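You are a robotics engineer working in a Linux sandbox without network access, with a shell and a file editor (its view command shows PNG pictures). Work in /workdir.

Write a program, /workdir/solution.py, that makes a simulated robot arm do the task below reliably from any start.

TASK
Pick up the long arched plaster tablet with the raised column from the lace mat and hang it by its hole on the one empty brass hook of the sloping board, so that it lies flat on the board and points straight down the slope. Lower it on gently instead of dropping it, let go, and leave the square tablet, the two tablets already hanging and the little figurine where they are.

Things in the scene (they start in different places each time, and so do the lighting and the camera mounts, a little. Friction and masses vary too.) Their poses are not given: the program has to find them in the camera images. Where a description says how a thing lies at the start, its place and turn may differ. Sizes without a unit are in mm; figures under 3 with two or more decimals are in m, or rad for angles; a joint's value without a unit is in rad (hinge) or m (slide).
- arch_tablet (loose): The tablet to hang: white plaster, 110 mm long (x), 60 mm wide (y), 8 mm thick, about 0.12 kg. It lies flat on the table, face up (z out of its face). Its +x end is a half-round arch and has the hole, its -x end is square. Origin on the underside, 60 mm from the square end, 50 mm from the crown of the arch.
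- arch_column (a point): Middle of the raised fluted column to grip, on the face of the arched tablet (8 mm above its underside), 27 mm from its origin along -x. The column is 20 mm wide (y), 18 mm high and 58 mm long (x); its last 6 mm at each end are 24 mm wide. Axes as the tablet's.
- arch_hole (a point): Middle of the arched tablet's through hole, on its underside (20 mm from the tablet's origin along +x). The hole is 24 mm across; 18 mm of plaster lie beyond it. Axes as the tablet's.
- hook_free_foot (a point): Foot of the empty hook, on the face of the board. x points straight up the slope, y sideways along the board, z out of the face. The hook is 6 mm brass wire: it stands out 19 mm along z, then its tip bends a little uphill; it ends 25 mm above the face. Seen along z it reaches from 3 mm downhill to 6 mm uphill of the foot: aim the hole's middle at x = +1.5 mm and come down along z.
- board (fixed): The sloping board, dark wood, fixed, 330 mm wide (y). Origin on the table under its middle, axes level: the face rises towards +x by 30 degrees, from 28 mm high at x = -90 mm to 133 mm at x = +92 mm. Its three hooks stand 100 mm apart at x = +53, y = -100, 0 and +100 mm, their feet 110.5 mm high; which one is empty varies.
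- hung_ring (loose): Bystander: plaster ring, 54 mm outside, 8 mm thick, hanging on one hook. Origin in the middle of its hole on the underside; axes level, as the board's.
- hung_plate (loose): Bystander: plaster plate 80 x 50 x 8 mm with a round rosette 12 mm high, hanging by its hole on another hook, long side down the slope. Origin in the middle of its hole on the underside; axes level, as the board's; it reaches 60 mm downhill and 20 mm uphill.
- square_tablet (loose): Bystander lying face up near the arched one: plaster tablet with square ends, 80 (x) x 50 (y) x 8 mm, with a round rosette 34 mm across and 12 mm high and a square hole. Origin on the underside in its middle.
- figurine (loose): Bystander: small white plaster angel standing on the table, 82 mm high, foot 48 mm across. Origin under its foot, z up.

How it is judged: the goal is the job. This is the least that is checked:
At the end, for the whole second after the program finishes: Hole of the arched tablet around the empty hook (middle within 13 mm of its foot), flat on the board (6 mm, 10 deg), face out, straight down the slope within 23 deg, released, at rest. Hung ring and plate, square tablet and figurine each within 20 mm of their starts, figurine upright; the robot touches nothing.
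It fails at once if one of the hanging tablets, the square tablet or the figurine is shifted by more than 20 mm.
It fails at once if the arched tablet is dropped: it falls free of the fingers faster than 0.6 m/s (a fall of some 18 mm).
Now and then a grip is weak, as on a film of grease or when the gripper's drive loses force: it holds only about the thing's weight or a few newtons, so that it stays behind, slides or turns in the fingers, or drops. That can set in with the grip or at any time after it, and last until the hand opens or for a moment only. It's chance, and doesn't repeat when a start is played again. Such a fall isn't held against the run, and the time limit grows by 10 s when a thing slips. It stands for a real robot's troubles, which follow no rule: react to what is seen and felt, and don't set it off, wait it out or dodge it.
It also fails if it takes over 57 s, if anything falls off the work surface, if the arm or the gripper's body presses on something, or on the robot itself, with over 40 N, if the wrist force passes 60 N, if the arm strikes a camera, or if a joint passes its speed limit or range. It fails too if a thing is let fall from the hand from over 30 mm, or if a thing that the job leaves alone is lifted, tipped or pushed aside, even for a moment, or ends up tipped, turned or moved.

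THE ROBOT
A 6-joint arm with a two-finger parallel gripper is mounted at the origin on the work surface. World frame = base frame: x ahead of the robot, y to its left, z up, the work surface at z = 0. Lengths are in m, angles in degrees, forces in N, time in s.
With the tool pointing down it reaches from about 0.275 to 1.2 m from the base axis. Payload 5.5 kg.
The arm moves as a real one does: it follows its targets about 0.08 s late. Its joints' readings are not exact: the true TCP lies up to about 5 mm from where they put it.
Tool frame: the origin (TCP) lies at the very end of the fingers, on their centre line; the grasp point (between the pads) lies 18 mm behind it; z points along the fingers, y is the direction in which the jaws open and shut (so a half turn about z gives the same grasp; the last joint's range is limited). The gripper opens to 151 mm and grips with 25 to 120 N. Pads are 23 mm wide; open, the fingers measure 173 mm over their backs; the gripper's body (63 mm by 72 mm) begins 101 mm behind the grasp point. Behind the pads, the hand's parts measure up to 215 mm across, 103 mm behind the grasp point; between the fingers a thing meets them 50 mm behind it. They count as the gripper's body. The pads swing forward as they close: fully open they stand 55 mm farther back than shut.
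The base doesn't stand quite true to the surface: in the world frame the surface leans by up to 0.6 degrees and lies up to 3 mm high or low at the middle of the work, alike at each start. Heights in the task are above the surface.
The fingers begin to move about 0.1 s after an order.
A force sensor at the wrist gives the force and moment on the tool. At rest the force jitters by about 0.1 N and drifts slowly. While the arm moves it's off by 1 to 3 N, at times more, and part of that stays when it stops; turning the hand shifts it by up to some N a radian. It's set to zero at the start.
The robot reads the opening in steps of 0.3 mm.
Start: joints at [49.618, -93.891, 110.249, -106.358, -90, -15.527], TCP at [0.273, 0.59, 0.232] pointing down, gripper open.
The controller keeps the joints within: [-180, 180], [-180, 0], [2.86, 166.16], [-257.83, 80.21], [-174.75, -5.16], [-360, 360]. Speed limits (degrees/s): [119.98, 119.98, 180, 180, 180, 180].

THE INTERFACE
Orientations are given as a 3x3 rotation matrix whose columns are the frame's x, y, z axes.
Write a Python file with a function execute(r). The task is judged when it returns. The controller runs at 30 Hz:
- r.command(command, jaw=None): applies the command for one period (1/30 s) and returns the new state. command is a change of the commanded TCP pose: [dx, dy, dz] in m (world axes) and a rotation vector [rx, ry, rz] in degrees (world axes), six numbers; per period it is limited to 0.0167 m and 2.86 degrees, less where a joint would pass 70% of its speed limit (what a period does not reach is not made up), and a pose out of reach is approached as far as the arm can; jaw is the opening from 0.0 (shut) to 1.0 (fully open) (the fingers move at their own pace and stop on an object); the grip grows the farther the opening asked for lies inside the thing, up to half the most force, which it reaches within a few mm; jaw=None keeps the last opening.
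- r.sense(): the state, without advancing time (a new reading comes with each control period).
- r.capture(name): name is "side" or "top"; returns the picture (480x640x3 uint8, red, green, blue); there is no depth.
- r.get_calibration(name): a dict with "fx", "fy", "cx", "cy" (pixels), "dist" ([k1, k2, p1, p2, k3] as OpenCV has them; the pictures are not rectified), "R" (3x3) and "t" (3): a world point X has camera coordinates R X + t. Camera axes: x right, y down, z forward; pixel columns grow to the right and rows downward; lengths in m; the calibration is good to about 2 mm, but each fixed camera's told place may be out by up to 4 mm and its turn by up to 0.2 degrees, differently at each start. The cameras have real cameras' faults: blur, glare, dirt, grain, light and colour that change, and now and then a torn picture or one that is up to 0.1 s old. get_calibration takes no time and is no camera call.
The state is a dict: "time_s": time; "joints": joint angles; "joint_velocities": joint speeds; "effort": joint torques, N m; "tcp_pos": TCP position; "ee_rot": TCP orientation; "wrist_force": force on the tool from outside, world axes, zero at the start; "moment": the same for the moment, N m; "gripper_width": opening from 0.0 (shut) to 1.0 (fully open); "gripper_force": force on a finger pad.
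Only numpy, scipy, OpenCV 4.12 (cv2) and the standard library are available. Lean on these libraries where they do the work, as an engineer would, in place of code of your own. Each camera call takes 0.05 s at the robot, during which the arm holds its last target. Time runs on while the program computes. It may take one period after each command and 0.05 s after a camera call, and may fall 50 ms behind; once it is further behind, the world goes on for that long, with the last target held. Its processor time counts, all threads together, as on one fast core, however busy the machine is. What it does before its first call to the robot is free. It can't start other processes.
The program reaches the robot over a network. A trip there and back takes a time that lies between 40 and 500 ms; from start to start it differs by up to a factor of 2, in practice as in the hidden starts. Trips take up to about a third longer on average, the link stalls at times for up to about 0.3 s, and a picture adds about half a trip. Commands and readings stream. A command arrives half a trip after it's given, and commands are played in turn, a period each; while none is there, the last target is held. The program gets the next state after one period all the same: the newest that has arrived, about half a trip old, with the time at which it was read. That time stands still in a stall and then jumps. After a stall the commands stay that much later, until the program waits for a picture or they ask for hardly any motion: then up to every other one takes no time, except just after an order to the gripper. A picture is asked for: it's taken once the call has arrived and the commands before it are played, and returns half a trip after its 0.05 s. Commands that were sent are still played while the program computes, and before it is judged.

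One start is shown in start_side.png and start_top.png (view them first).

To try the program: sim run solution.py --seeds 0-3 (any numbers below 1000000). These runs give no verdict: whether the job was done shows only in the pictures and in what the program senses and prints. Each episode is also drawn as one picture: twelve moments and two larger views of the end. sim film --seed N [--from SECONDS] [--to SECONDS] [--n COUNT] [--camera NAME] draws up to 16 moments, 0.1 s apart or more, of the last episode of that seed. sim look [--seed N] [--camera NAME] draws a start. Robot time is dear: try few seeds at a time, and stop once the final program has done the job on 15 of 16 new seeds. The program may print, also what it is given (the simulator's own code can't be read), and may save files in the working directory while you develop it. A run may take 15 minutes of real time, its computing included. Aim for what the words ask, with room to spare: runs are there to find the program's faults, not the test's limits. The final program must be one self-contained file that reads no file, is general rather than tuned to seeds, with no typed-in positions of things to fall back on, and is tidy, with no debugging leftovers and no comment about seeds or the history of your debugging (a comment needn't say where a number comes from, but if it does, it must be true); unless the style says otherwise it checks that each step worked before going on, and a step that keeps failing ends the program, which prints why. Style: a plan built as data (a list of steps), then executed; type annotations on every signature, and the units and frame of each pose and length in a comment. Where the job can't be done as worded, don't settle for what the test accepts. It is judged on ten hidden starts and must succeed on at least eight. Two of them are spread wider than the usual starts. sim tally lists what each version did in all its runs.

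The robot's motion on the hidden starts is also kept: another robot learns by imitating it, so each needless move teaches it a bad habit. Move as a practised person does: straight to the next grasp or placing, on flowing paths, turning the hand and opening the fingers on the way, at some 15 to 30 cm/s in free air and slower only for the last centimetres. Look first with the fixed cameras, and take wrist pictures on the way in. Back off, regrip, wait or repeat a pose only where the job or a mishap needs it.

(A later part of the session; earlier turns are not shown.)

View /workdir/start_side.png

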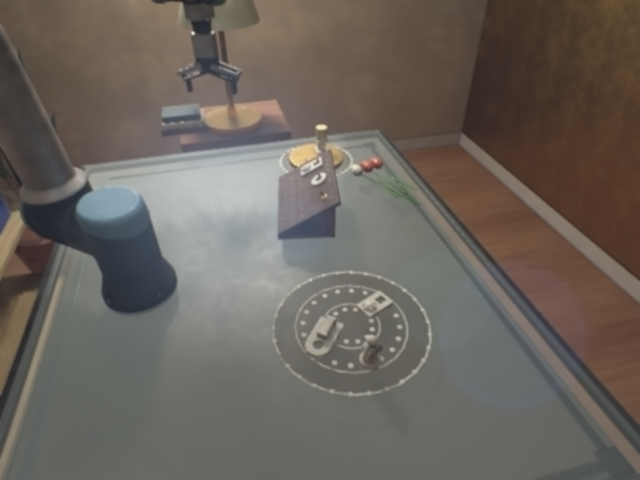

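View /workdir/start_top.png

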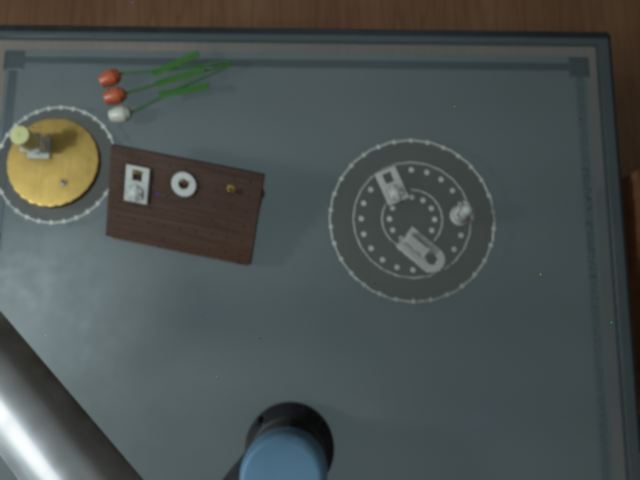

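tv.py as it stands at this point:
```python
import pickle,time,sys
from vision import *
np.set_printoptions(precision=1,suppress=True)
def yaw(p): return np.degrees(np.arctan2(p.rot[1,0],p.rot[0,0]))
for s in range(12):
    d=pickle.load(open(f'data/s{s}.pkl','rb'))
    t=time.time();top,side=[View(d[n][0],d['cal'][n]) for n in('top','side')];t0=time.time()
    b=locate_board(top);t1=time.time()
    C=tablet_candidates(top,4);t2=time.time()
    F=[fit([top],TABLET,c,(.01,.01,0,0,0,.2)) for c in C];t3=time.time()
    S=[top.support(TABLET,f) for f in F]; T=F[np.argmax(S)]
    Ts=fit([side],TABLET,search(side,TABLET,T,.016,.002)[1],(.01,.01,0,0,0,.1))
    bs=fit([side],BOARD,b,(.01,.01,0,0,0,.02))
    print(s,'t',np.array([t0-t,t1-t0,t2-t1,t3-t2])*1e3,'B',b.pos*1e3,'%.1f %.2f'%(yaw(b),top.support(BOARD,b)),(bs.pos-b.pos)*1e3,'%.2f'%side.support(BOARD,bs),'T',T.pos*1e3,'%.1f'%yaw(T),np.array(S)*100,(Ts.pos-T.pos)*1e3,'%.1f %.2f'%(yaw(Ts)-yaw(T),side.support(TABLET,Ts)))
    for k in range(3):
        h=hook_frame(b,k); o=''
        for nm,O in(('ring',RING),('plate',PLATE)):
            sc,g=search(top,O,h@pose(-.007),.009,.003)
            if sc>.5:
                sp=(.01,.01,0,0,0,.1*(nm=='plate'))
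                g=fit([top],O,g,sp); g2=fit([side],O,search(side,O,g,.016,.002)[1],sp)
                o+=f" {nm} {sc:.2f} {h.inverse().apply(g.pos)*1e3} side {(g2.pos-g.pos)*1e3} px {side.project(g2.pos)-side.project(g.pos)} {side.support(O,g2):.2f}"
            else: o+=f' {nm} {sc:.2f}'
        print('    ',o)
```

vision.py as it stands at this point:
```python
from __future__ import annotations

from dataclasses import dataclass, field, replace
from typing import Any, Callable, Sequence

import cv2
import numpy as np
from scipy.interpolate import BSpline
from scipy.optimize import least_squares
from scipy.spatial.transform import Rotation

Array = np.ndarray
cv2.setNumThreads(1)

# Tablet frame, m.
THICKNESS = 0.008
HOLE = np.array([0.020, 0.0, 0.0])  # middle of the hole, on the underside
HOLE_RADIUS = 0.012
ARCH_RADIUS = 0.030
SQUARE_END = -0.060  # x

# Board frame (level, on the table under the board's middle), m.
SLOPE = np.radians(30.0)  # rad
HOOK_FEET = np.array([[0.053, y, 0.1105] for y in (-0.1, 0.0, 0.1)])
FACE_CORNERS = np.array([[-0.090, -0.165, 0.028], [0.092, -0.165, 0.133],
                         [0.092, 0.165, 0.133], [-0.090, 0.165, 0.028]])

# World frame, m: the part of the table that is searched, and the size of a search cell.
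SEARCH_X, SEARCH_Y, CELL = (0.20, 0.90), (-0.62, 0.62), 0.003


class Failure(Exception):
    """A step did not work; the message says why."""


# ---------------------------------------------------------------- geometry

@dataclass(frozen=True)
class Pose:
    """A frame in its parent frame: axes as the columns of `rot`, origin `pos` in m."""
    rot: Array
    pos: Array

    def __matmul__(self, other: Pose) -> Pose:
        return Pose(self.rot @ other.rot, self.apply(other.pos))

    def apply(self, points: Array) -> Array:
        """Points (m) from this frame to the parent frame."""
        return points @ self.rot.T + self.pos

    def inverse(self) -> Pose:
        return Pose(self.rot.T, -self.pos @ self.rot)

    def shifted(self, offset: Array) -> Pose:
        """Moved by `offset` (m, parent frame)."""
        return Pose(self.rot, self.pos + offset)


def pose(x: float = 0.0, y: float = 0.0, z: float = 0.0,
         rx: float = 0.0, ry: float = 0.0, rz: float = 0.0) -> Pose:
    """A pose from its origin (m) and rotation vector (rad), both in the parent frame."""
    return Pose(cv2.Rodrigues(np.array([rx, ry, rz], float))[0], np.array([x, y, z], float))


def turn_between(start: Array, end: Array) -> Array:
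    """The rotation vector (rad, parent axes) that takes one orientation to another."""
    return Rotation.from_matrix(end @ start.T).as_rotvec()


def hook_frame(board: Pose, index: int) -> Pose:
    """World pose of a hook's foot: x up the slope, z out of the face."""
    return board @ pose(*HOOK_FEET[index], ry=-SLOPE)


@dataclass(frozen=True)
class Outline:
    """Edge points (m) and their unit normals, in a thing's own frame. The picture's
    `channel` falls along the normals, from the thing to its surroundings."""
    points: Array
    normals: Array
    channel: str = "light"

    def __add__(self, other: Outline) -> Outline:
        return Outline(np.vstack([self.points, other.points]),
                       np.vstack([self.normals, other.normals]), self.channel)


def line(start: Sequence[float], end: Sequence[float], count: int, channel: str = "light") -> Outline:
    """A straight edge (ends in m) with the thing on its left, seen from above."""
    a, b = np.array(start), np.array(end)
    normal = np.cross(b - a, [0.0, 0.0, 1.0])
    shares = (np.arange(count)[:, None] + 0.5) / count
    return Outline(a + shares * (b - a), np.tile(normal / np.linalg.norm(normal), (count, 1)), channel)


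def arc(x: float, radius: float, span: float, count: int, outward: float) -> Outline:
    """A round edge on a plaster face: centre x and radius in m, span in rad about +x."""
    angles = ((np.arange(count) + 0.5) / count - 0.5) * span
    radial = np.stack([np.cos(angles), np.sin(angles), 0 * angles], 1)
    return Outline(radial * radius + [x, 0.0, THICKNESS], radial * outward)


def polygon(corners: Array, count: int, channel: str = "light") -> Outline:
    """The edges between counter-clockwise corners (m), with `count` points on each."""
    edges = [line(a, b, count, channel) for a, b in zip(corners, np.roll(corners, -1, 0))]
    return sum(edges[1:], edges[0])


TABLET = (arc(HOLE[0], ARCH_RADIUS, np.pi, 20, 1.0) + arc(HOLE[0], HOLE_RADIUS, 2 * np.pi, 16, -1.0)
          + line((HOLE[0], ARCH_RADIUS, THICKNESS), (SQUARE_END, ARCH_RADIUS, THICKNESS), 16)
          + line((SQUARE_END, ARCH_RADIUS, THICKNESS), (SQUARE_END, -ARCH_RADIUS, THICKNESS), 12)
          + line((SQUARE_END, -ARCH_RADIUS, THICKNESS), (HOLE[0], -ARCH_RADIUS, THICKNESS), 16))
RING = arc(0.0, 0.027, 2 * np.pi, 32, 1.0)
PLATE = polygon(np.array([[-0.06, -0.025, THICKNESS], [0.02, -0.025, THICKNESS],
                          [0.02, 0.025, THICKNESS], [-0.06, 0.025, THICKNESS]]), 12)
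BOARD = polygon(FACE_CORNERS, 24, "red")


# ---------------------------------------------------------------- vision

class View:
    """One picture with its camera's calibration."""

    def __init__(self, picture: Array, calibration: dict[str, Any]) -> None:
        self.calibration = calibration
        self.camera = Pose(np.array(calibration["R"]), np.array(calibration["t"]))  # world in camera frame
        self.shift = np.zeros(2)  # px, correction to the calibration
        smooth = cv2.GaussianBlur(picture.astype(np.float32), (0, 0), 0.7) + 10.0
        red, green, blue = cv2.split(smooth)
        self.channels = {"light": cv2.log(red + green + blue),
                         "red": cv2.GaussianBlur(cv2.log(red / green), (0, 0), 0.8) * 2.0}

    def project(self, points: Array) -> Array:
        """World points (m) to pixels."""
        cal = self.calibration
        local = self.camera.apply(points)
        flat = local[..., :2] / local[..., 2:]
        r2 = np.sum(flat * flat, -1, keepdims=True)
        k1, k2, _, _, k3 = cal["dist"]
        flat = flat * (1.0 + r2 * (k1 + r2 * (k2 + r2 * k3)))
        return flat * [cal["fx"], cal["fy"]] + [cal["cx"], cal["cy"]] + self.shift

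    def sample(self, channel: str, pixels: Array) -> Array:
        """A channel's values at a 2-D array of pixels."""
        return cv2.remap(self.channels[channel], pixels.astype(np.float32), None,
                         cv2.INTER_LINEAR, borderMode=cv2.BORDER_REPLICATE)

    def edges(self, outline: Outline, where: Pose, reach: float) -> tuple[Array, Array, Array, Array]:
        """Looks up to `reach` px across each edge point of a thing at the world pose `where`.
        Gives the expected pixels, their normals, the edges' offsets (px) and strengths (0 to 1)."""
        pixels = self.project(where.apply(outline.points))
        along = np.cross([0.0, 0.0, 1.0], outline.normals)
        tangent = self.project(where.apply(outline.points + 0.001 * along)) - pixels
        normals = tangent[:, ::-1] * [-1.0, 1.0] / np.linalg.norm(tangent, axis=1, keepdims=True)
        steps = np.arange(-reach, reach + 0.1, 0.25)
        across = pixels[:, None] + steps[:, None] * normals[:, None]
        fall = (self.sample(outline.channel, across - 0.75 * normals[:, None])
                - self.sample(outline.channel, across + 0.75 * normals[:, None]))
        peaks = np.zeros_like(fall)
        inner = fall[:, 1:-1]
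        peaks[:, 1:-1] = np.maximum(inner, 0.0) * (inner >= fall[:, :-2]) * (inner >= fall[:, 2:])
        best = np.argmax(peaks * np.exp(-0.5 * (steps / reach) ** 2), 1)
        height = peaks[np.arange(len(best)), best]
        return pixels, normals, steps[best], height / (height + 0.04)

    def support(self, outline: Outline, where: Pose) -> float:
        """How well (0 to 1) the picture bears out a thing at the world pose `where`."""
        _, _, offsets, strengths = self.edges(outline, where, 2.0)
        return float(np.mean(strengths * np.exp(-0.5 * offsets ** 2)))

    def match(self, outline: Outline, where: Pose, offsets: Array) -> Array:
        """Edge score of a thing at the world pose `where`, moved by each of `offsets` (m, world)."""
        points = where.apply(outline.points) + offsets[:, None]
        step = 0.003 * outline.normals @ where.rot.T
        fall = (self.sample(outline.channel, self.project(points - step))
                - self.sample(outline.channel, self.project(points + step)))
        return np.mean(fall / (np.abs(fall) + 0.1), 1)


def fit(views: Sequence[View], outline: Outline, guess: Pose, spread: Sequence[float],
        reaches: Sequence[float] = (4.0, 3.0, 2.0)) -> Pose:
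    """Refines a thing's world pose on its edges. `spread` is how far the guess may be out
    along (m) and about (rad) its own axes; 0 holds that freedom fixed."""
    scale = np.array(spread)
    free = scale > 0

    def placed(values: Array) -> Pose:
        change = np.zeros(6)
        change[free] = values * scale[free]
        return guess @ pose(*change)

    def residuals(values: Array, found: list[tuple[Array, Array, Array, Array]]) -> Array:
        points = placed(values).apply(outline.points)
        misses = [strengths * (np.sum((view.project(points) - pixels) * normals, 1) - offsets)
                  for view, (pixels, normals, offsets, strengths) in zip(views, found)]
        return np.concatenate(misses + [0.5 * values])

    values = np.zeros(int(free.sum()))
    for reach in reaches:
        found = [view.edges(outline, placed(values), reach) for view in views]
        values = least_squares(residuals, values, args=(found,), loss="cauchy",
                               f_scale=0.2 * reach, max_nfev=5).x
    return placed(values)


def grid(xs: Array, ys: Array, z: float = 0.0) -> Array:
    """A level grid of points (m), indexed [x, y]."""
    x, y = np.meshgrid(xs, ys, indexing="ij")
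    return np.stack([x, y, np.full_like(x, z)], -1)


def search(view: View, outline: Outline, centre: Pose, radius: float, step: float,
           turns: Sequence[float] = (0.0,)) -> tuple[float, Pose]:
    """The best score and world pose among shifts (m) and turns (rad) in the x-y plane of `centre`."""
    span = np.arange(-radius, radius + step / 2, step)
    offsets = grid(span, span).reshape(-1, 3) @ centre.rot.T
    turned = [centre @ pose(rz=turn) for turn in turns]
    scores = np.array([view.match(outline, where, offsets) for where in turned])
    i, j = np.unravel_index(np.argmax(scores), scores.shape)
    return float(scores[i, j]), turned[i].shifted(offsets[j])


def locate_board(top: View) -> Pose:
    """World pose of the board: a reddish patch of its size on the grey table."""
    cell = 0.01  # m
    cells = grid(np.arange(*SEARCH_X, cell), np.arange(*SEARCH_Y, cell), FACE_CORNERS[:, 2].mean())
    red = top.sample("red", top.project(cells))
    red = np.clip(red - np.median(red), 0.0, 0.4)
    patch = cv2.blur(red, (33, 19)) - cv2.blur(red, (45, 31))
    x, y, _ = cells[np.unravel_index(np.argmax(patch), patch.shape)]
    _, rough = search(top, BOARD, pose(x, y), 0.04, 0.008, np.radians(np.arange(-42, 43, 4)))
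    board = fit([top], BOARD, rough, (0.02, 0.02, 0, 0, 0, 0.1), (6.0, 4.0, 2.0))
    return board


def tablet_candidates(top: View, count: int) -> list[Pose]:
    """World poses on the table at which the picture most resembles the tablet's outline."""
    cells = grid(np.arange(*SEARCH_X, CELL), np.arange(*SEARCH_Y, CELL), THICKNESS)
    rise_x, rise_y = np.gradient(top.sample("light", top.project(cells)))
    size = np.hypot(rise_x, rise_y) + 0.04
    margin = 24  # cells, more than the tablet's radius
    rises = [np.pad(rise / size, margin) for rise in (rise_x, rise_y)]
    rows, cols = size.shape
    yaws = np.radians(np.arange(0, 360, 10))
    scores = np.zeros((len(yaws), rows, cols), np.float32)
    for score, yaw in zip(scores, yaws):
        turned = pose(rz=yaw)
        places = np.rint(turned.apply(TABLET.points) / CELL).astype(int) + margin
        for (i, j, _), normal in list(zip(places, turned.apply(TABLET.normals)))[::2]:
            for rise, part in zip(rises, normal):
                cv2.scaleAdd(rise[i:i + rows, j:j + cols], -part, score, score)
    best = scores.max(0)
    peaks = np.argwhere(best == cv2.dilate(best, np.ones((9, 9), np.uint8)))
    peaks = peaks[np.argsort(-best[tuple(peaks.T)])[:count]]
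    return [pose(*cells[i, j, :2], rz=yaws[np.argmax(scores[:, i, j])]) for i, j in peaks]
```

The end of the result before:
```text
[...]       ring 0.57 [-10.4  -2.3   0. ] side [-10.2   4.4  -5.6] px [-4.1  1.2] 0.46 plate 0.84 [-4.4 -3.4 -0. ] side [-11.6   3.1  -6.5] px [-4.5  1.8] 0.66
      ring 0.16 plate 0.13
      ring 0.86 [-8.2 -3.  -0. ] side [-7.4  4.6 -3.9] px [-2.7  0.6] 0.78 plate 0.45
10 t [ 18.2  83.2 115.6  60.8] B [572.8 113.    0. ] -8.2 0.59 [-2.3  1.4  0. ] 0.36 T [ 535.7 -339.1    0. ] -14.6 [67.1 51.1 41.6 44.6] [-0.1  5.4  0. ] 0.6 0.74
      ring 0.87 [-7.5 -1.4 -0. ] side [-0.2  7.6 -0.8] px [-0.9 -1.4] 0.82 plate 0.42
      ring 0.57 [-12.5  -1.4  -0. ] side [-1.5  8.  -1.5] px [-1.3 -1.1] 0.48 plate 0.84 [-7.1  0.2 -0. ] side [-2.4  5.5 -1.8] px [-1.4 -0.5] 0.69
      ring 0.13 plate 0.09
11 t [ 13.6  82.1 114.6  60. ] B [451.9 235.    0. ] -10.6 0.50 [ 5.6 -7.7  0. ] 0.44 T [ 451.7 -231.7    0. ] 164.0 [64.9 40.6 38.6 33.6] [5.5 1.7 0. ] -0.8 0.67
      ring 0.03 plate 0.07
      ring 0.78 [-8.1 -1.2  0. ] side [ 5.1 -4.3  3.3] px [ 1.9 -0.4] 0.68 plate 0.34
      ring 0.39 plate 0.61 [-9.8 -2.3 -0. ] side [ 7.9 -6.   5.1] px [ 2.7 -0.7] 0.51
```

```bash
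cd /workdir; cat > ov.py <<'E'
import pickle
from vision import *
rows=[]
for s in (1,2,5,9,8,11):
    d=pickle.load(open(f'data/s{s}.pkl','rb'))
    top=View(d['top'][0],d['cal']['top']); b=locate_board(top); h=hook_frame(b,1)
    g=grid(np.arange(.065,-.185,-.0004),np.arange(.185,-.185,-.0004))
    im=cv2.remap(d['top'][0],top.project(h.apply(g)).astype('f4'),None,cv2.INTER_CUBIC)
    for p in h.inverse().apply(b.apply(np.vstack([BOARD.points,HOOK_FEET]))):
        cv2.circle(im,(int((.185-p[1])/.0004),int((.065-p[0])/.0004)),2,(0,255,0),-1)
    rows.append(im)
cv2.imwrite('pics/o.png',np.vstack([np.hstack(rows[i*2:i*2+2]) for i in range(3)])[:,:,::-1])
E
python3 ov.py
```

View /workdir/pics/o.png

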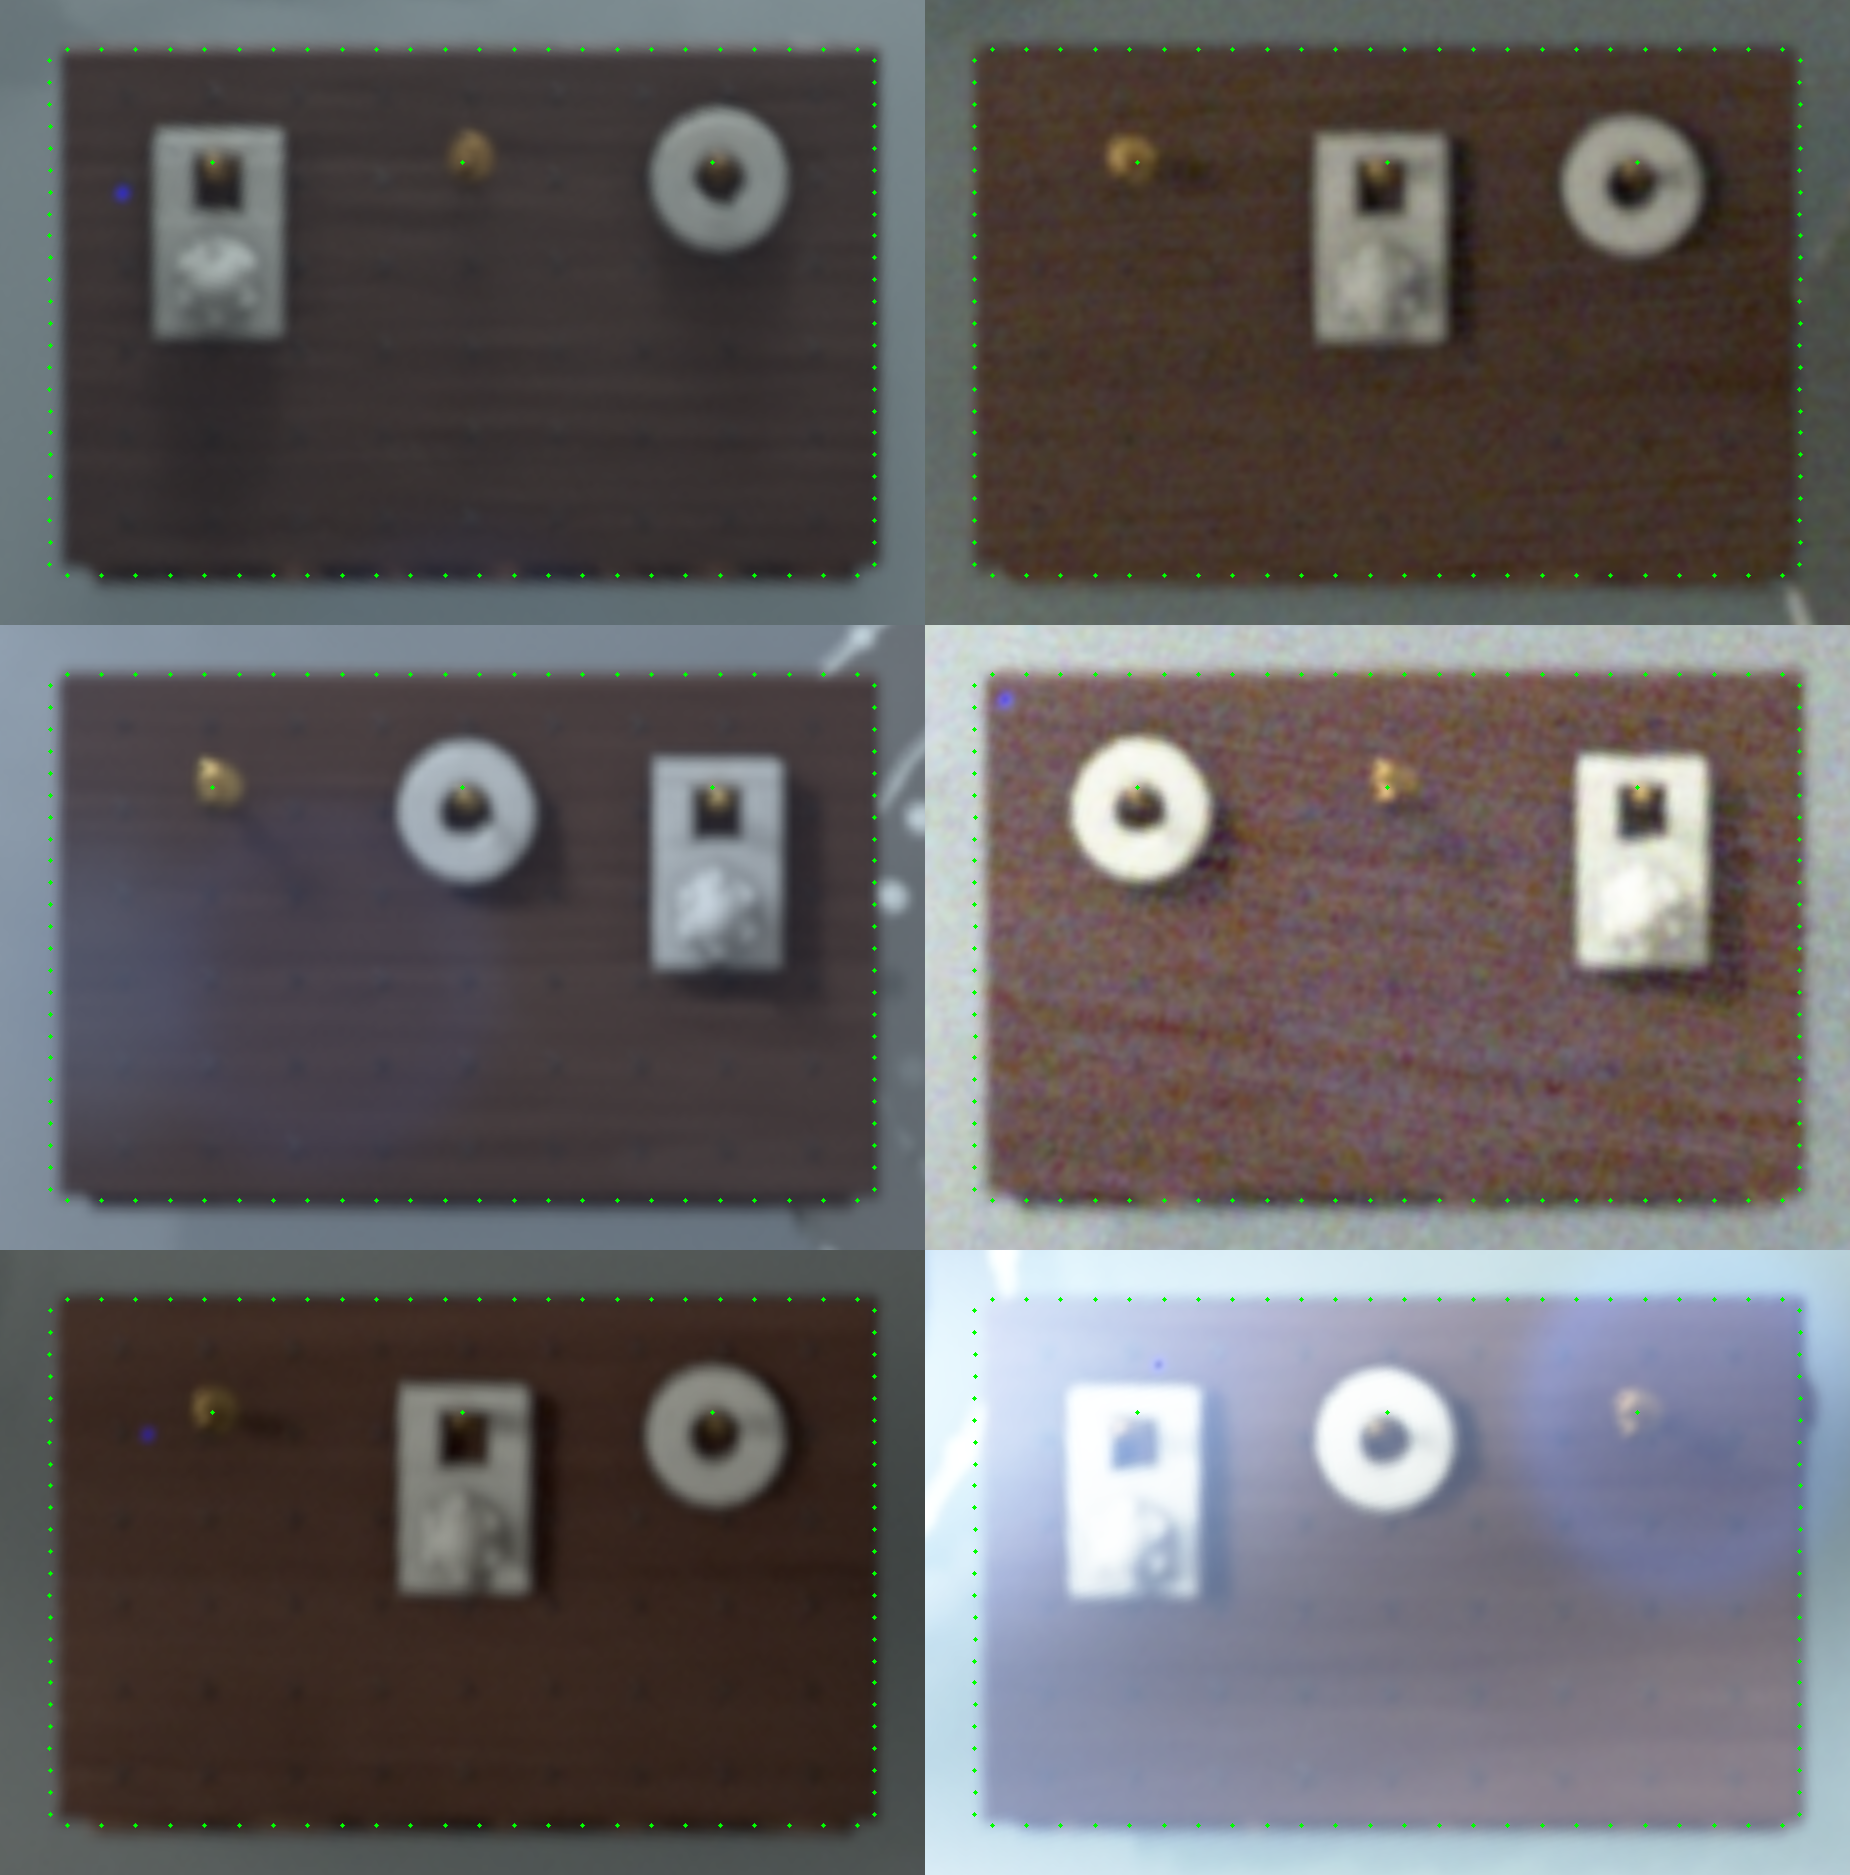

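```bash
cd /workdir; cat > tv2.py <<'E'
import pickle
from vision import *
np.set_printoptions(precision=1,suppress=True)
def yaw(p): return np.degrees(np.arctan2(p.rot[1,0],p.rot[0,0]))
B3=Outline(BOARD.points[:72],-BOARD.normals[:72]); 
D=arc(0,.009,2*np.pi,16,1.); D=Outline(D.points*[1,1,0]+[0,0,.001],D.normals)
for s in range(12):
  d=pickle.load(open(f'data/s{s}.pkl','rb'))
  for f in range(2):
    top=View(d['top'][f],d['cal']['top'])
    b0=locate_board(top); b=fit([top],B3,b0,(.005,.005,0,0,0,.02),(3.,2.))
    o=f'{s} {(b.pos-b0.pos)[:2]*1e3} {yaw(b)-yaw(b0):.1f} {top.support(B3,b):.2f}'; res={}
    for k in range(3):
        h=hook_frame(b,k)
        sc=[search(top,O,h@pose(-.007),.009,.003) for O in (RING,PLATE)]
        i=int(sc[1][0]>sc[0][0])
        if sc[i][0]>.4: g=fit([top],(RING,PLATE)[i],sc[i][1],(.01,.01,0,0,0,.1*i))
        else: i=2; g=fit([top],D,search(top,D,h,.006,.002)[1],(.01,.01,0,0,0,0),(2.,2.))
        res[i]=h.inverse().apply(g.pos)[:2]*1e3
    print(o,*[res[i] for i in range(3)],sep='\t')
E
python3 tv2.py
```

```text
0 [ 1.4 -2. ] -0.1 0.73	[-8.6  0.4]	[-8.3 -1.3]	[-0.8  1.4]
0 [ 1.3 -2. ] -0.0 0.73	[-9.4 -0.1]	[-8.5 -1.4]	[-0.6  1.5]
1 [-0.2 -5.2] 0.0 0.64	[-2.3  2.5]	[-2.5  2.1]	[4.6 1.4]
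1 [-0.2 -5.2] 0.0 0.64	[-2.2  2.6]	[-2.5  2.1]	[4.4 1.1]
2 [1.4 0.1] -0.1 0.72	[-7.5  2.9]	[-11.6   4. ]	[0.6 2. ]
2 [ 1.4 -1.7] 0.1 0.73	[-9.3 -0.3]	[-11.4  -1.2]	[0.8 1.4]
3 [ 1.1 -1.5] -0.0 0.71	[-9.  -0.2]	[-11.5  -1.2]	[1.6 1.8]
3 [ 1.2 -1.4] 0.0 0.69	[-8.7 -0.5]	[-11.4  -1.5]	[1.3 1.5]
4 [ 2.  -0.4] -0.2 0.66	[-8.5  3. ]	[-8.7  3.2]	[0.1 3.2]
4 [ 1.6 -3.5] -0.2 0.67	[-9.7  2.2]	[-8.8  3.1]	[0.1 3.1]
5 [-0.5 -1.3] -0.1 0.67	[-5.6  0.1]	[-4.5  0.9]	[ 2.9 -1.2]
5 [-0.7 -3.7] -0.2 0.67	[-5.3  2.7]	[-4.5  3.3]	[3.2 1.4]
6 [ 1.5 -0.8] -0.1 0.70	[-9.   0.8]	[-9.2 -0.5]	[-0.9  0.9]
6 [ 1.5 -0.7] 0.0 0.70	[-9.2  0.9]	[-9.  -0.6]	[-0.5  0.7]
7 [ 1.6 -1.9] -0.1 0.71	[-8.3  1. ]	[-8.3 -1.2]	[1.1 2. ]
7 [ 1.7 -2. ] -0.1 0.70	[-8.4  1.4]	[-8.3 -0.9]	[1.2 2.3]
8 [ 1.7 -0.9] 0.1 0.67	[-9.9 -1.2]	[-11.8   1.6]	[ 0.4 -0.1]
8 [ 1.7 -0.9] 0.0 0.67	[-9.9 -1.3]	[-12.    1.7]	[0.5 0.1]
9 [ 0.9 -4.3] 0.2 0.65	[-8.1  1.3]	[-5.   3.5]	[3.5 1.8]
9 [0.3 0.8] 0.2 0.67	[-8.2  1.3]	[-5.3  3.8]	[3.2 1.7]
10 [ 1.7 -1.8] 0.1 0.71	[-8.3  1. ]	[-9.1 -1.8]	[-0.2  0.8]
10 [ 1.6 -3. ] -0.1 0.72	[-8.1  2.7]	[-8.9  3.1]	[-0.3  2.1]
11 [ 1.1 -2.8] -0.0 0.62	[-10.    1.4]	[-11.5   0.5]	[-0.4  2.6]
11 [ 0.8 -2.6] 0.3 0.62	[-9.4  1.6]	[-8.1  1. ]	[-0.6  2.5]
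```

```bash
cd /workdir; python3 - <<'E'
s=open('vision.py').read()
a=s.index('    scale = np.array(spread)'); b=s.index('def grid(')
s=s[:a]+'''    freedoms = np.diag(spread)[np.array(spread) > 0]
    values = np.zeros(len(freedoms))  # in units of the spread
    for reach in np.repeat(reaches, 2):
        where = guess @ pose(*values @ freedoms)
        nudged = np.array([(where @ pose(*0.01 * freedom)).apply(outline.points) for freedom in freedoms])
        rows, misses = [0.7 * np.eye(len(values))], [-0.7 * values]
        for view in views:
            pixels, normals, offsets, strengths = view.edges(outline, where, reach)
            weights = strengths / np.hypot(1.0, 2.0 * offsets / reach)
            slopes = np.sum((view.project(nudged) - pixels) * normals, -1).T / 0.01
            rows.append(slopes * weights[:, None])
            misses.append(offsets * weights)
        values += np.linalg.lstsq(np.vstack(rows), np.concatenate(misses), rcond=None)[0]
    return guess @ pose(*values @ freedoms)


'''+s[b:]
s=s.replace('''        fall = (self.sample(outline.channel, across - 0.75 * normals[:, None])
                - self.sample(outline.channel, across + 0.75 * normals[:, None]))
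''','''        inside, outside = (np.exp(self.sample(outline.channel, across + side * normals[:, None]))
                           for side in (-0.75, 0.75))
        fall = (inside - outside) / inside.mean(1, keepdims=True)
''').replace("from scipy.optimize import least_squares\n","")
open('vision.py','w').write(s)
E
python3 tv2.py; python3 tv.py | grep -v '^  '
```

```text
0 [ 3.6 -1.5] -0.1 0.75	[-9.4  1. ]	[-10.4   1. ]	[-1.3  1.6]
0 [ 3.6 -1.6] -0.1 0.75	[-9.3  1. ]	[-10.4   0.9]	[-1.4  1.6]
1 [ 0.8 -3.5] 0.1 0.76	[-4.4  0.4]	[-5.5 -0.4]	[ 3.4 -0.7]
1 [ 0.6 -3.4] 0.1 0.76	[-4.5  0.5]	[-5.3 -0.6]	[ 3.4 -0.9]
2 [ 2.8 -0.6] 0.1 0.77	[-9.   0.8]	[-9.9  0.9]	[0.1 1. ]
2 [ 3.  -1.2] 0.1 0.77	[-9.1  1. ]	[-9.9  1.1]	[0.1 1.2]
3 [ 2.  -0.9] 0.1 0.77	[-8.7  1.1]	[-10.    1.2]	[0.7 2.1]
3 [ 2.1 -1.3] 0.1 0.76	[-8.8  1.1]	[-10.    1.2]	[0.6 1.9]
4 [ 2.9 -1.4] -0.0 0.71	[-9.7  2. ]	[-10.4   1.2]	[-0.2  2.4]
4 [ 2.9 -1.3] -0.0 0.70	[-9.7  1.9]	[-10.6   1.1]	[-0.2  2.4]
5 [ 0.3 -2.7] -0.0 0.76	[-7.5  0.7]	[-7.6  0.8]	[2.2 0.2]
5 [ 0.3 -2.6] -0.1 0.76	[-7.4  0.8]	[-7.6  0.9]	[2.3 0.2]
6 [ 4.3 -1. ] -0.0 0.70	[-9.8  1. ]	[-10.6   0.6]	[-1.3  1.2]
6 [ 4.2 -1. ] -0.0 0.71	[-9.6  1.1]	[-10.6   0.6]	[-1.4  1. ]
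7 [ 3.6 -1.3] 0.1 0.73	[-9.2  1. ]	[-10.2   1.1]	[0.4 1.7]
7 [ 3.5 -1.5] 0.1 0.73	[-9.2  0.9]	[-10.3   1.1]	[0.3 1.9]
8 [ 2.4 -0.7] 0.0 0.77	[-9.2  1.2]	[-10.4   0.9]	[-0.3  1.3]
8 [ 2.4 -0.6] 0.0 0.76	[-9.2  1.3]	[-10.3   0.8]	[-0.   1.3]
9 [ 1.1 -1.1] 0.1 0.76	[-7.2  0.5]	[-8.5  1. ]	[3.1 0.4]
9 [ 1.1 -0.6] 0.1 0.77	[-7.2  0.4]	[-8.6  1. ]	[2.5 0.2]
10 [ 3.1 -1.3] 0.0 0.76	[-9.7  1. ]	[-10.8   0.9]	[-1.   1.4]
10 [ 3.1 -1.3] -0.0 0.76	[-9.7  1.1]	[-10.8   0.9]	[-0.9  1.5]
11 [ 1.1 -3.3] -0.0 0.63	[-9.5  2.2]	[-10.2   1.5]	[-0.7  2.6]
11 [ 1.  -3.3] 0.1 0.64	[-9.7  2. ]	[-10.1   1.7]	[-0.8  2.7]
0 t [ 25.4  59.1 101.4  16.4] B [639.1  38.5   0. ] -11.0 0.49 [ -6.5 -14.5   0. ] 0.46 T [ 449.7 -286.4    0. ] 122.0 [74.5 45.9 36.2 47.3] [-4. -2.  0.] -0.1 0.74
1 t [15.9 63.7 86.5 16.2] B [556.8 159.6   0. ] 10.2 0.54 [-4.6 -0.2  0. ] 0.31 T [ 434.  -299.8    0. ] 145.8 [70.5 45.6 46.  47.4] [  3.1 -10.6   0. ] -0.1 0.74
2 t [ 12.9  66.4 104.9  46.8] B [596.3  63.3   0. ] -9.2 0.56 [-3.6 -9.7  0. ] 0.48 T [ 477.  -150.2    0. ] -14.1 [72.1 52.  55.3 40.8] [-2.3  2.5  0. ] 0.6 0.72
3 t [16.9 61.1 90.8 17.2] B [518.4 156.9   0. ] 2.0 0.57 [ -3.9 -19.6   0. ] 0.53 T [ 622.5 -183.3    0. ] 93.0 [75.4 43.9 45.5 43. ] [-1.5 -0.3  0. ] 0.4 0.71
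4 t [ 18.3  68.4 289.1  18. ] B [548.9  35.6   0. ] -9.7 0.56 [ 2.2 -8.4  0. ] 0.50 T [ 491.5 -305.7    0. ] -26.7 [73.5 45.6 46.4 43.9] [2.1 0.5 0. ] 0.2 0.73
5 t [ 14.7  99.7 126.5  16. ] B [514.3  22.9   0. ] -5.0 0.55 [ -3.  -12.9   0. ] 0.55 T [ 512.4 -325.6    0. ] -45.5 [73.3 40.1 46.3 41.5] [1.9 1.3 0. ] 0.6 0.66
6 t [15.1 63.5 86.6 15.3] B [623.9  88.7   0. ] -2.5 0.51 [ -0.9 -12.6   0. ] 0.41 T [ 512.  -369.5    0. ] -118.1 [69.6 44.8 49.1 48.2] [1.8 4.6 0. ] -0.3 0.72
7 t [11.4 58.5 81.7 15.9] B [621.9  44.4   0. ] -6.1 0.56 [-3.1 -9.1  0. ] 0.49 T [ 430.4 -109.4    0. ] 61.8 [73.5 48.1 45.6 46.2] [-2.3  2.8  0. ] -0.4 0.61
8 t [13.2 61.7 90.5 16.1] B [520.  148.7   0. ] 6.6 0.56 [ -3.  -19.1   0. ] 0.46 T [ 469.9 -130.4    0. ] -115.2 [73.1 48.2 48.4 45.1] [-1.8 -4.2  0. ] -0.2 0.73
9 t [13.2 64.7 85.9 15.8] B [512.6 125.5   0. ] 6.3 0.46 [-11.8 -11.1   0. ] 0.44 T [ 595.3 -192.1    0. ] -120.8 [68.5 47.7 48.6 47.2] [-8.8  1.2  0. ] 0.6 0.66
10 t [12.6 63.5 84.7 15.9] B [571.8 111.9   0. ] -8.1 0.57 [-1.3  3.2  0. ] 0.36 T [ 535.3 -339.3    0. ] -14.3 [70.4 44.8 47.6 47.4] [0.4 5.8 0. ] 0.5 0.74
11 t [13.6 63.6 88.5 16.2] B [452.1 235.5   0. ] -10.6 0.48 [ 5.8 -7.6  0. ] 0.42 T [ 451.5 -231.7    0. ] 163.9 [67.4 39.7 37.7 36.4] [5.7 2.  0. ] -0.7 0.67
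```

```bash
cd /workdir; cat > motion.py <<'E'


@dataclass(frozen=True)
class Board:
    """What is known of the board."""
    hook: Pose  # world pose of the empty hook's foot
    hung: Outline  # the ring and the plate, in the hook's frame
    side_shift: Array  # px that bring the side camera into line with the top camera at the board


def find_board(top: View, side: View) -> Board:
    """Finds the empty hook. The board's outline gives the turn; the two hanging pieces,
    whose edges are sharper, give the place."""
    board = locate_board(top)
    hooks = [hook_frame(board, index) for index in range(3)]
    scores = [[search(top, piece, hook @ pose(-HANG), 0.009, 0.003)[0] for hook in hooks]
              for piece in (RING, PLATE)]
    ring, plate, empty = max(permutations(range(3)), key=lambda o: scores[0][o[0]] + scores[1][o[1]])
    if min(scores[0][ring], scores[1][plate]) < max(0.4, scores[0][empty] + 0.2):
        raise Failure("no board with two hanging pieces and an empty hook in sight")
    across = HOOK_FEET[:, 1] - HOOK_FEET[empty, 1]
    hung = (replace(RING, points=RING.points + [-HANG, across[ring], 0.0])
            + replace(PLATE, points=PLATE.points + [-HANG, across[plate], 0.0]))
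    hook = fit([top], hung, hooks[empty], (0.005, 0.005, 0, 0, 0, 0.001))
    seen = fit([side], hung, search(side, hung, hook, 0.021, 0.003)[1], (0.01, 0.01, 0, 0, 0, 0))
    if top.support(hung, hook) < 0.45 or side.support(hung, seen) < 0.3:
        raise Failure("the hanging pieces are not clear in both pictures")
    shift = np.mean(side.project(seen.apply(hung.points)) - side.project(hook.apply(hung.points)), 0)
    return Board(hook, hung, shift)


def find_tablet(top: View, side: View) -> Pose:
    """World pose of the tablet, lying face up on the table."""
    flat = (0.01, 0.01, 0, 0, 0, 0.2)
    sightings = []
    for candidate in tablet_candidates(top, 5):
        above = fit([top], TABLET, candidate, flat)
        aside = fit([side], TABLET, search(side, TABLET, above, 0.018, 0.003)[1], flat)
        sightings.append((top.support(TABLET, above), side.support(TABLET, aside), above, aside))
    from_top, from_side, above, aside = max(sightings, key=lambda s: 2 * s[0] + s[1])
    return above.shifted(0.35 * (aside.pos - above.pos))


PERIOD = 1 / 30  # s
FULL_OPENING = 0.151  # m
SPEED, TURN_RATE, ACCELERATION = 0.28, np.radians(78.0), 0.8  # m/s, rad/s, m/s^2


def rounded(corners: Sequence[Array], radius: float) -> Array:
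    """Closely spaced points (m) along a polyline whose corners are cut within `radius` (m)."""
    controls = [corners[0]]
    for before, corner, after in zip(corners, corners[1:], corners[2:]):
        cuts = [corner + (end - corner) * min(radius / max(np.linalg.norm(end - corner), 1e-6), 0.49)
                for end in (before, after)]
        shares = np.linspace(0, 1, 24)[:, None]
        controls.extend((1 - shares) ** 2 * cuts[0] + 2 * shares * (1 - shares) * corner + shares ** 2 * cuts[1])
    points = np.array(controls + [corners[-1]])
    run = np.r_[0.0, np.cumsum(np.linalg.norm(np.diff(points, axis=0), axis=1) + 1e-9)]
    even = np.linspace(0, run[-1], 200)
    return np.stack([np.interp(even, run, axis) for axis in points.T], 1)


def trajectory(start: Pose, vias: Sequence[Array], end: Pose, straight: tuple[float, float] = (0.0, 0.0),
               speed: float = SPEED, arrival: float = SPEED) -> list[Pose]:
    """World poses, one per period, on a rounded path past `vias` (m, world). The hand does not turn
    over the first and last `straight` m; it keeps to `arrival` m/s over the last 2 cm."""
    points = rounded([start.pos, *vias, end.pos], 0.08)
    step = max(float(np.linalg.norm(np.diff(points, axis=0), axis=1).mean()), 1e-7)
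    run = np.arange(len(points)) * step
    first, last = np.minimum(straight, 0.4 * run[-1])
    phase = np.clip((run - first) / (run[-1] - first - last), 0, 1)
    rate = np.clip(4 * np.minimum(phase, 1 - phase), 0, 1)
    share = np.cumsum(rate) / rate.sum()
    turn = turn_between(start.rot, end.rot)
    limit = np.where(run > run[-1] - 0.02, min(arrival, speed), speed)
    limit = np.minimum(limit, TURN_RATE * step / (np.gradient(share) * np.linalg.norm(turn) + 1e-12))
    limit[[0, -1]] = 0.0
    speeds = np.sqrt(np.min(limit ** 2 + 2 * ACCELERATION * np.abs(run[:, None] - run), 1))
    times = np.r_[0.0, np.cumsum(2 * step / (speeds[1:] + speeds[:-1]))]
    ticks = np.linspace(0, times[-1], int(times[-1] / PERIOD) + 2)[1:]
    places = np.stack([np.interp(ticks, times, axis) for axis in points.T], 1)
    rots = Rotation.from_rotvec(np.interp(ticks, times, share)[:, None] * turn).as_matrix() @ start.rot
    return [Pose(rot, place) for rot, place in zip(rots, places)]


class Arm:
    """The robot, with the world pose that its TCP has last been sent to."""

    def __init__(self, robot: Any) -> None:
        self.robot = robot
        self.state = robot.sense()
        self.target = self.tcp

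    @property
    def tcp(self) -> Pose:
        return Pose(np.array(self.state["ee_rot"]), np.array(self.state["tcp_pos"]))

    def send(self, target: Pose, opening: float | None = None) -> None:
        turn = np.degrees(turn_between(self.target.rot, target.rot))
        jaw = None if opening is None else opening / FULL_OPENING
        self.state = self.robot.command(np.r_[target.pos - self.target.pos, turn], jaw)
        self.target = target

    def look(self, name: str) -> View:
        view = View(self.robot.capture(name), self.robot.get_calibration(name))
        self.state = self.robot.sense()
        return view
E
sed -i 's/^from typing/from itertools import permutations\nfrom typing/; /BSpline/d; s/^FACE_CORNERS/HANG = 0.009  # how far the middle of a hanging piece'"'"'s hole rests below its hook, along the face\nFACE_CORNERS/' vision.py
cat > exp1.py <<'E'

def execute(r):
    a=Arm(r); top,side=a.look('top'),a.look('side')
    B=find_board(top,side); T=find_tablet(top,side)
    gs=[pose(-.025,0,.013,rx=np.pi)@pose(rz=k*np.pi) for k in (0,1)]
    g=min(gs,key=lambda g:np.linalg.norm(turn_between(a.target.rot,(T@g).rot)))
    G=T@g; up=np.array([0,0,1.])
    r.mark('go',T=T,B=B,g=g)
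    for p in trajectory(a.target,[np.r_[G.pos[:2],.21]],G,(0,.11),arrival=.07): a.send(p,.046)
    for i in range(5):a.send(a.target)
    r.mark('close')
    for i in range(30):a.send(a.target,0.)
    a.look('top');a.look('side')
    H=B.hook@pose(.0015-.02,0,.042)@g; n=B.hook.rot[:,2]
    r.mark('carry')
    for p in trajectory(a.target,[np.r_[G.pos[:2],.2],H.pos+.06*n],H,(.11,.03)): a.send(p)
    for i in range(3):a.send(a.target)
    r.mark('hover')
    a.look('top');a.look('side')
    for i in range(5):a.send(a.target)
    f0=a.state['wrist_force']
    r.mark('down')
    for i in range(250):
        a.send(a.target.shifted(-n*(.0005 if i<60 else .0002)))
        if (a.state['wrist_force']-f0)@n>4:break
    r.mark('touch')
    for i in range(20):a.send(a.target)
    r.mark('open')
    for i in range(25):a.send(a.target,.044)
    r.mark('leave')
    for p in trajectory(a.target,[],a.target.shifted(n*.08)): a.send(p)
    a.look('top');a.look('side')
E
cat > rec.py <<'E'


import pickle as _pk, traceback as _tb
class _Rec:
    def __init__(s,r): s.r=r; s.log=[]; s.pics=[]; s.marks=[]; s.cal={n:r.get_calibration(n) for n in('top','side')}
    def command(s,c,jaw=None):
        st=s.r.command(c,jaw); s.log.append((np.array(c),jaw,st)); return st
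    def sense(s): return s.r.sense()
    def get_calibration(s,n): return s.r.get_calibration(n)
    def capture(s,n):
        p=s.r.capture(n); s.pics.append((n,p,s.r.sense(),len(s.log))); return p
    def mark(s,n,**k): s.marks.append((n,len(s.log),s.r.sense()['time_s'],{a:{x:(vars(y) if hasattr(y,'__dict__') else y) for x,y in vars(b).items()} for a,b in k.items()}))
_ex=execute
def execute(r):
    R=_Rec(r); globals()['_R']=R
    try: _ex(R)
    except Exception: print(_tb.format_exc()); raise
    finally:
        key='%d'%(abs(R.cal['top']['t'][0])*1e6)
        _pk.dump(dict(log=R.log,pics=R.pics,marks=R.marks,cal=R.cal),open(f'/workdir/runs/{key}.pkl','wb')); print('KEY',key)
E
mkdir -p runs; cat vision.py motion.py exp1.py rec.py > dev.py; sim run dev.py --seeds 0-2
```

```text
seed 0: ran (17.31 s, 0.18 s of it while the program computed)
  peaks (forces smoothed over 0.04 s; joint_speed as a share of its limit): {'wrist_N': 42.8, 'joint_speed': 0.69}
  printed:
    KEY 39782
seed 1: stopped at 17.98 s: the force at the wrist passed 60 N (17.98 s, 0.16 s of it while the program computed)
  peaks (forces smoothed over 0.04 s; joint_speed as a share of its limit): {'wrist_N': 61.79, 'joint_speed': 0.7}
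  printed:
    KEY 18385
seed 2: stopped at 13.68 s: the force at the wrist passed 60 N (13.68 s, 0.17 s of it while the program computed)
  peaks (forces smoothed over 0.04 s; joint_speed as a share of its limit): {'wrist_N': 62.76, 'joint_speed': 0.36}
  printed:
    KEY 2888
seed 0 drawn, picture: /workdir/pics/film_15_0.png
seed 1 drawn, picture: /workdir/pics/film_15_1.png
seed 2 drawn, picture: /workdir/pics/film_15_2.png
3 run
```

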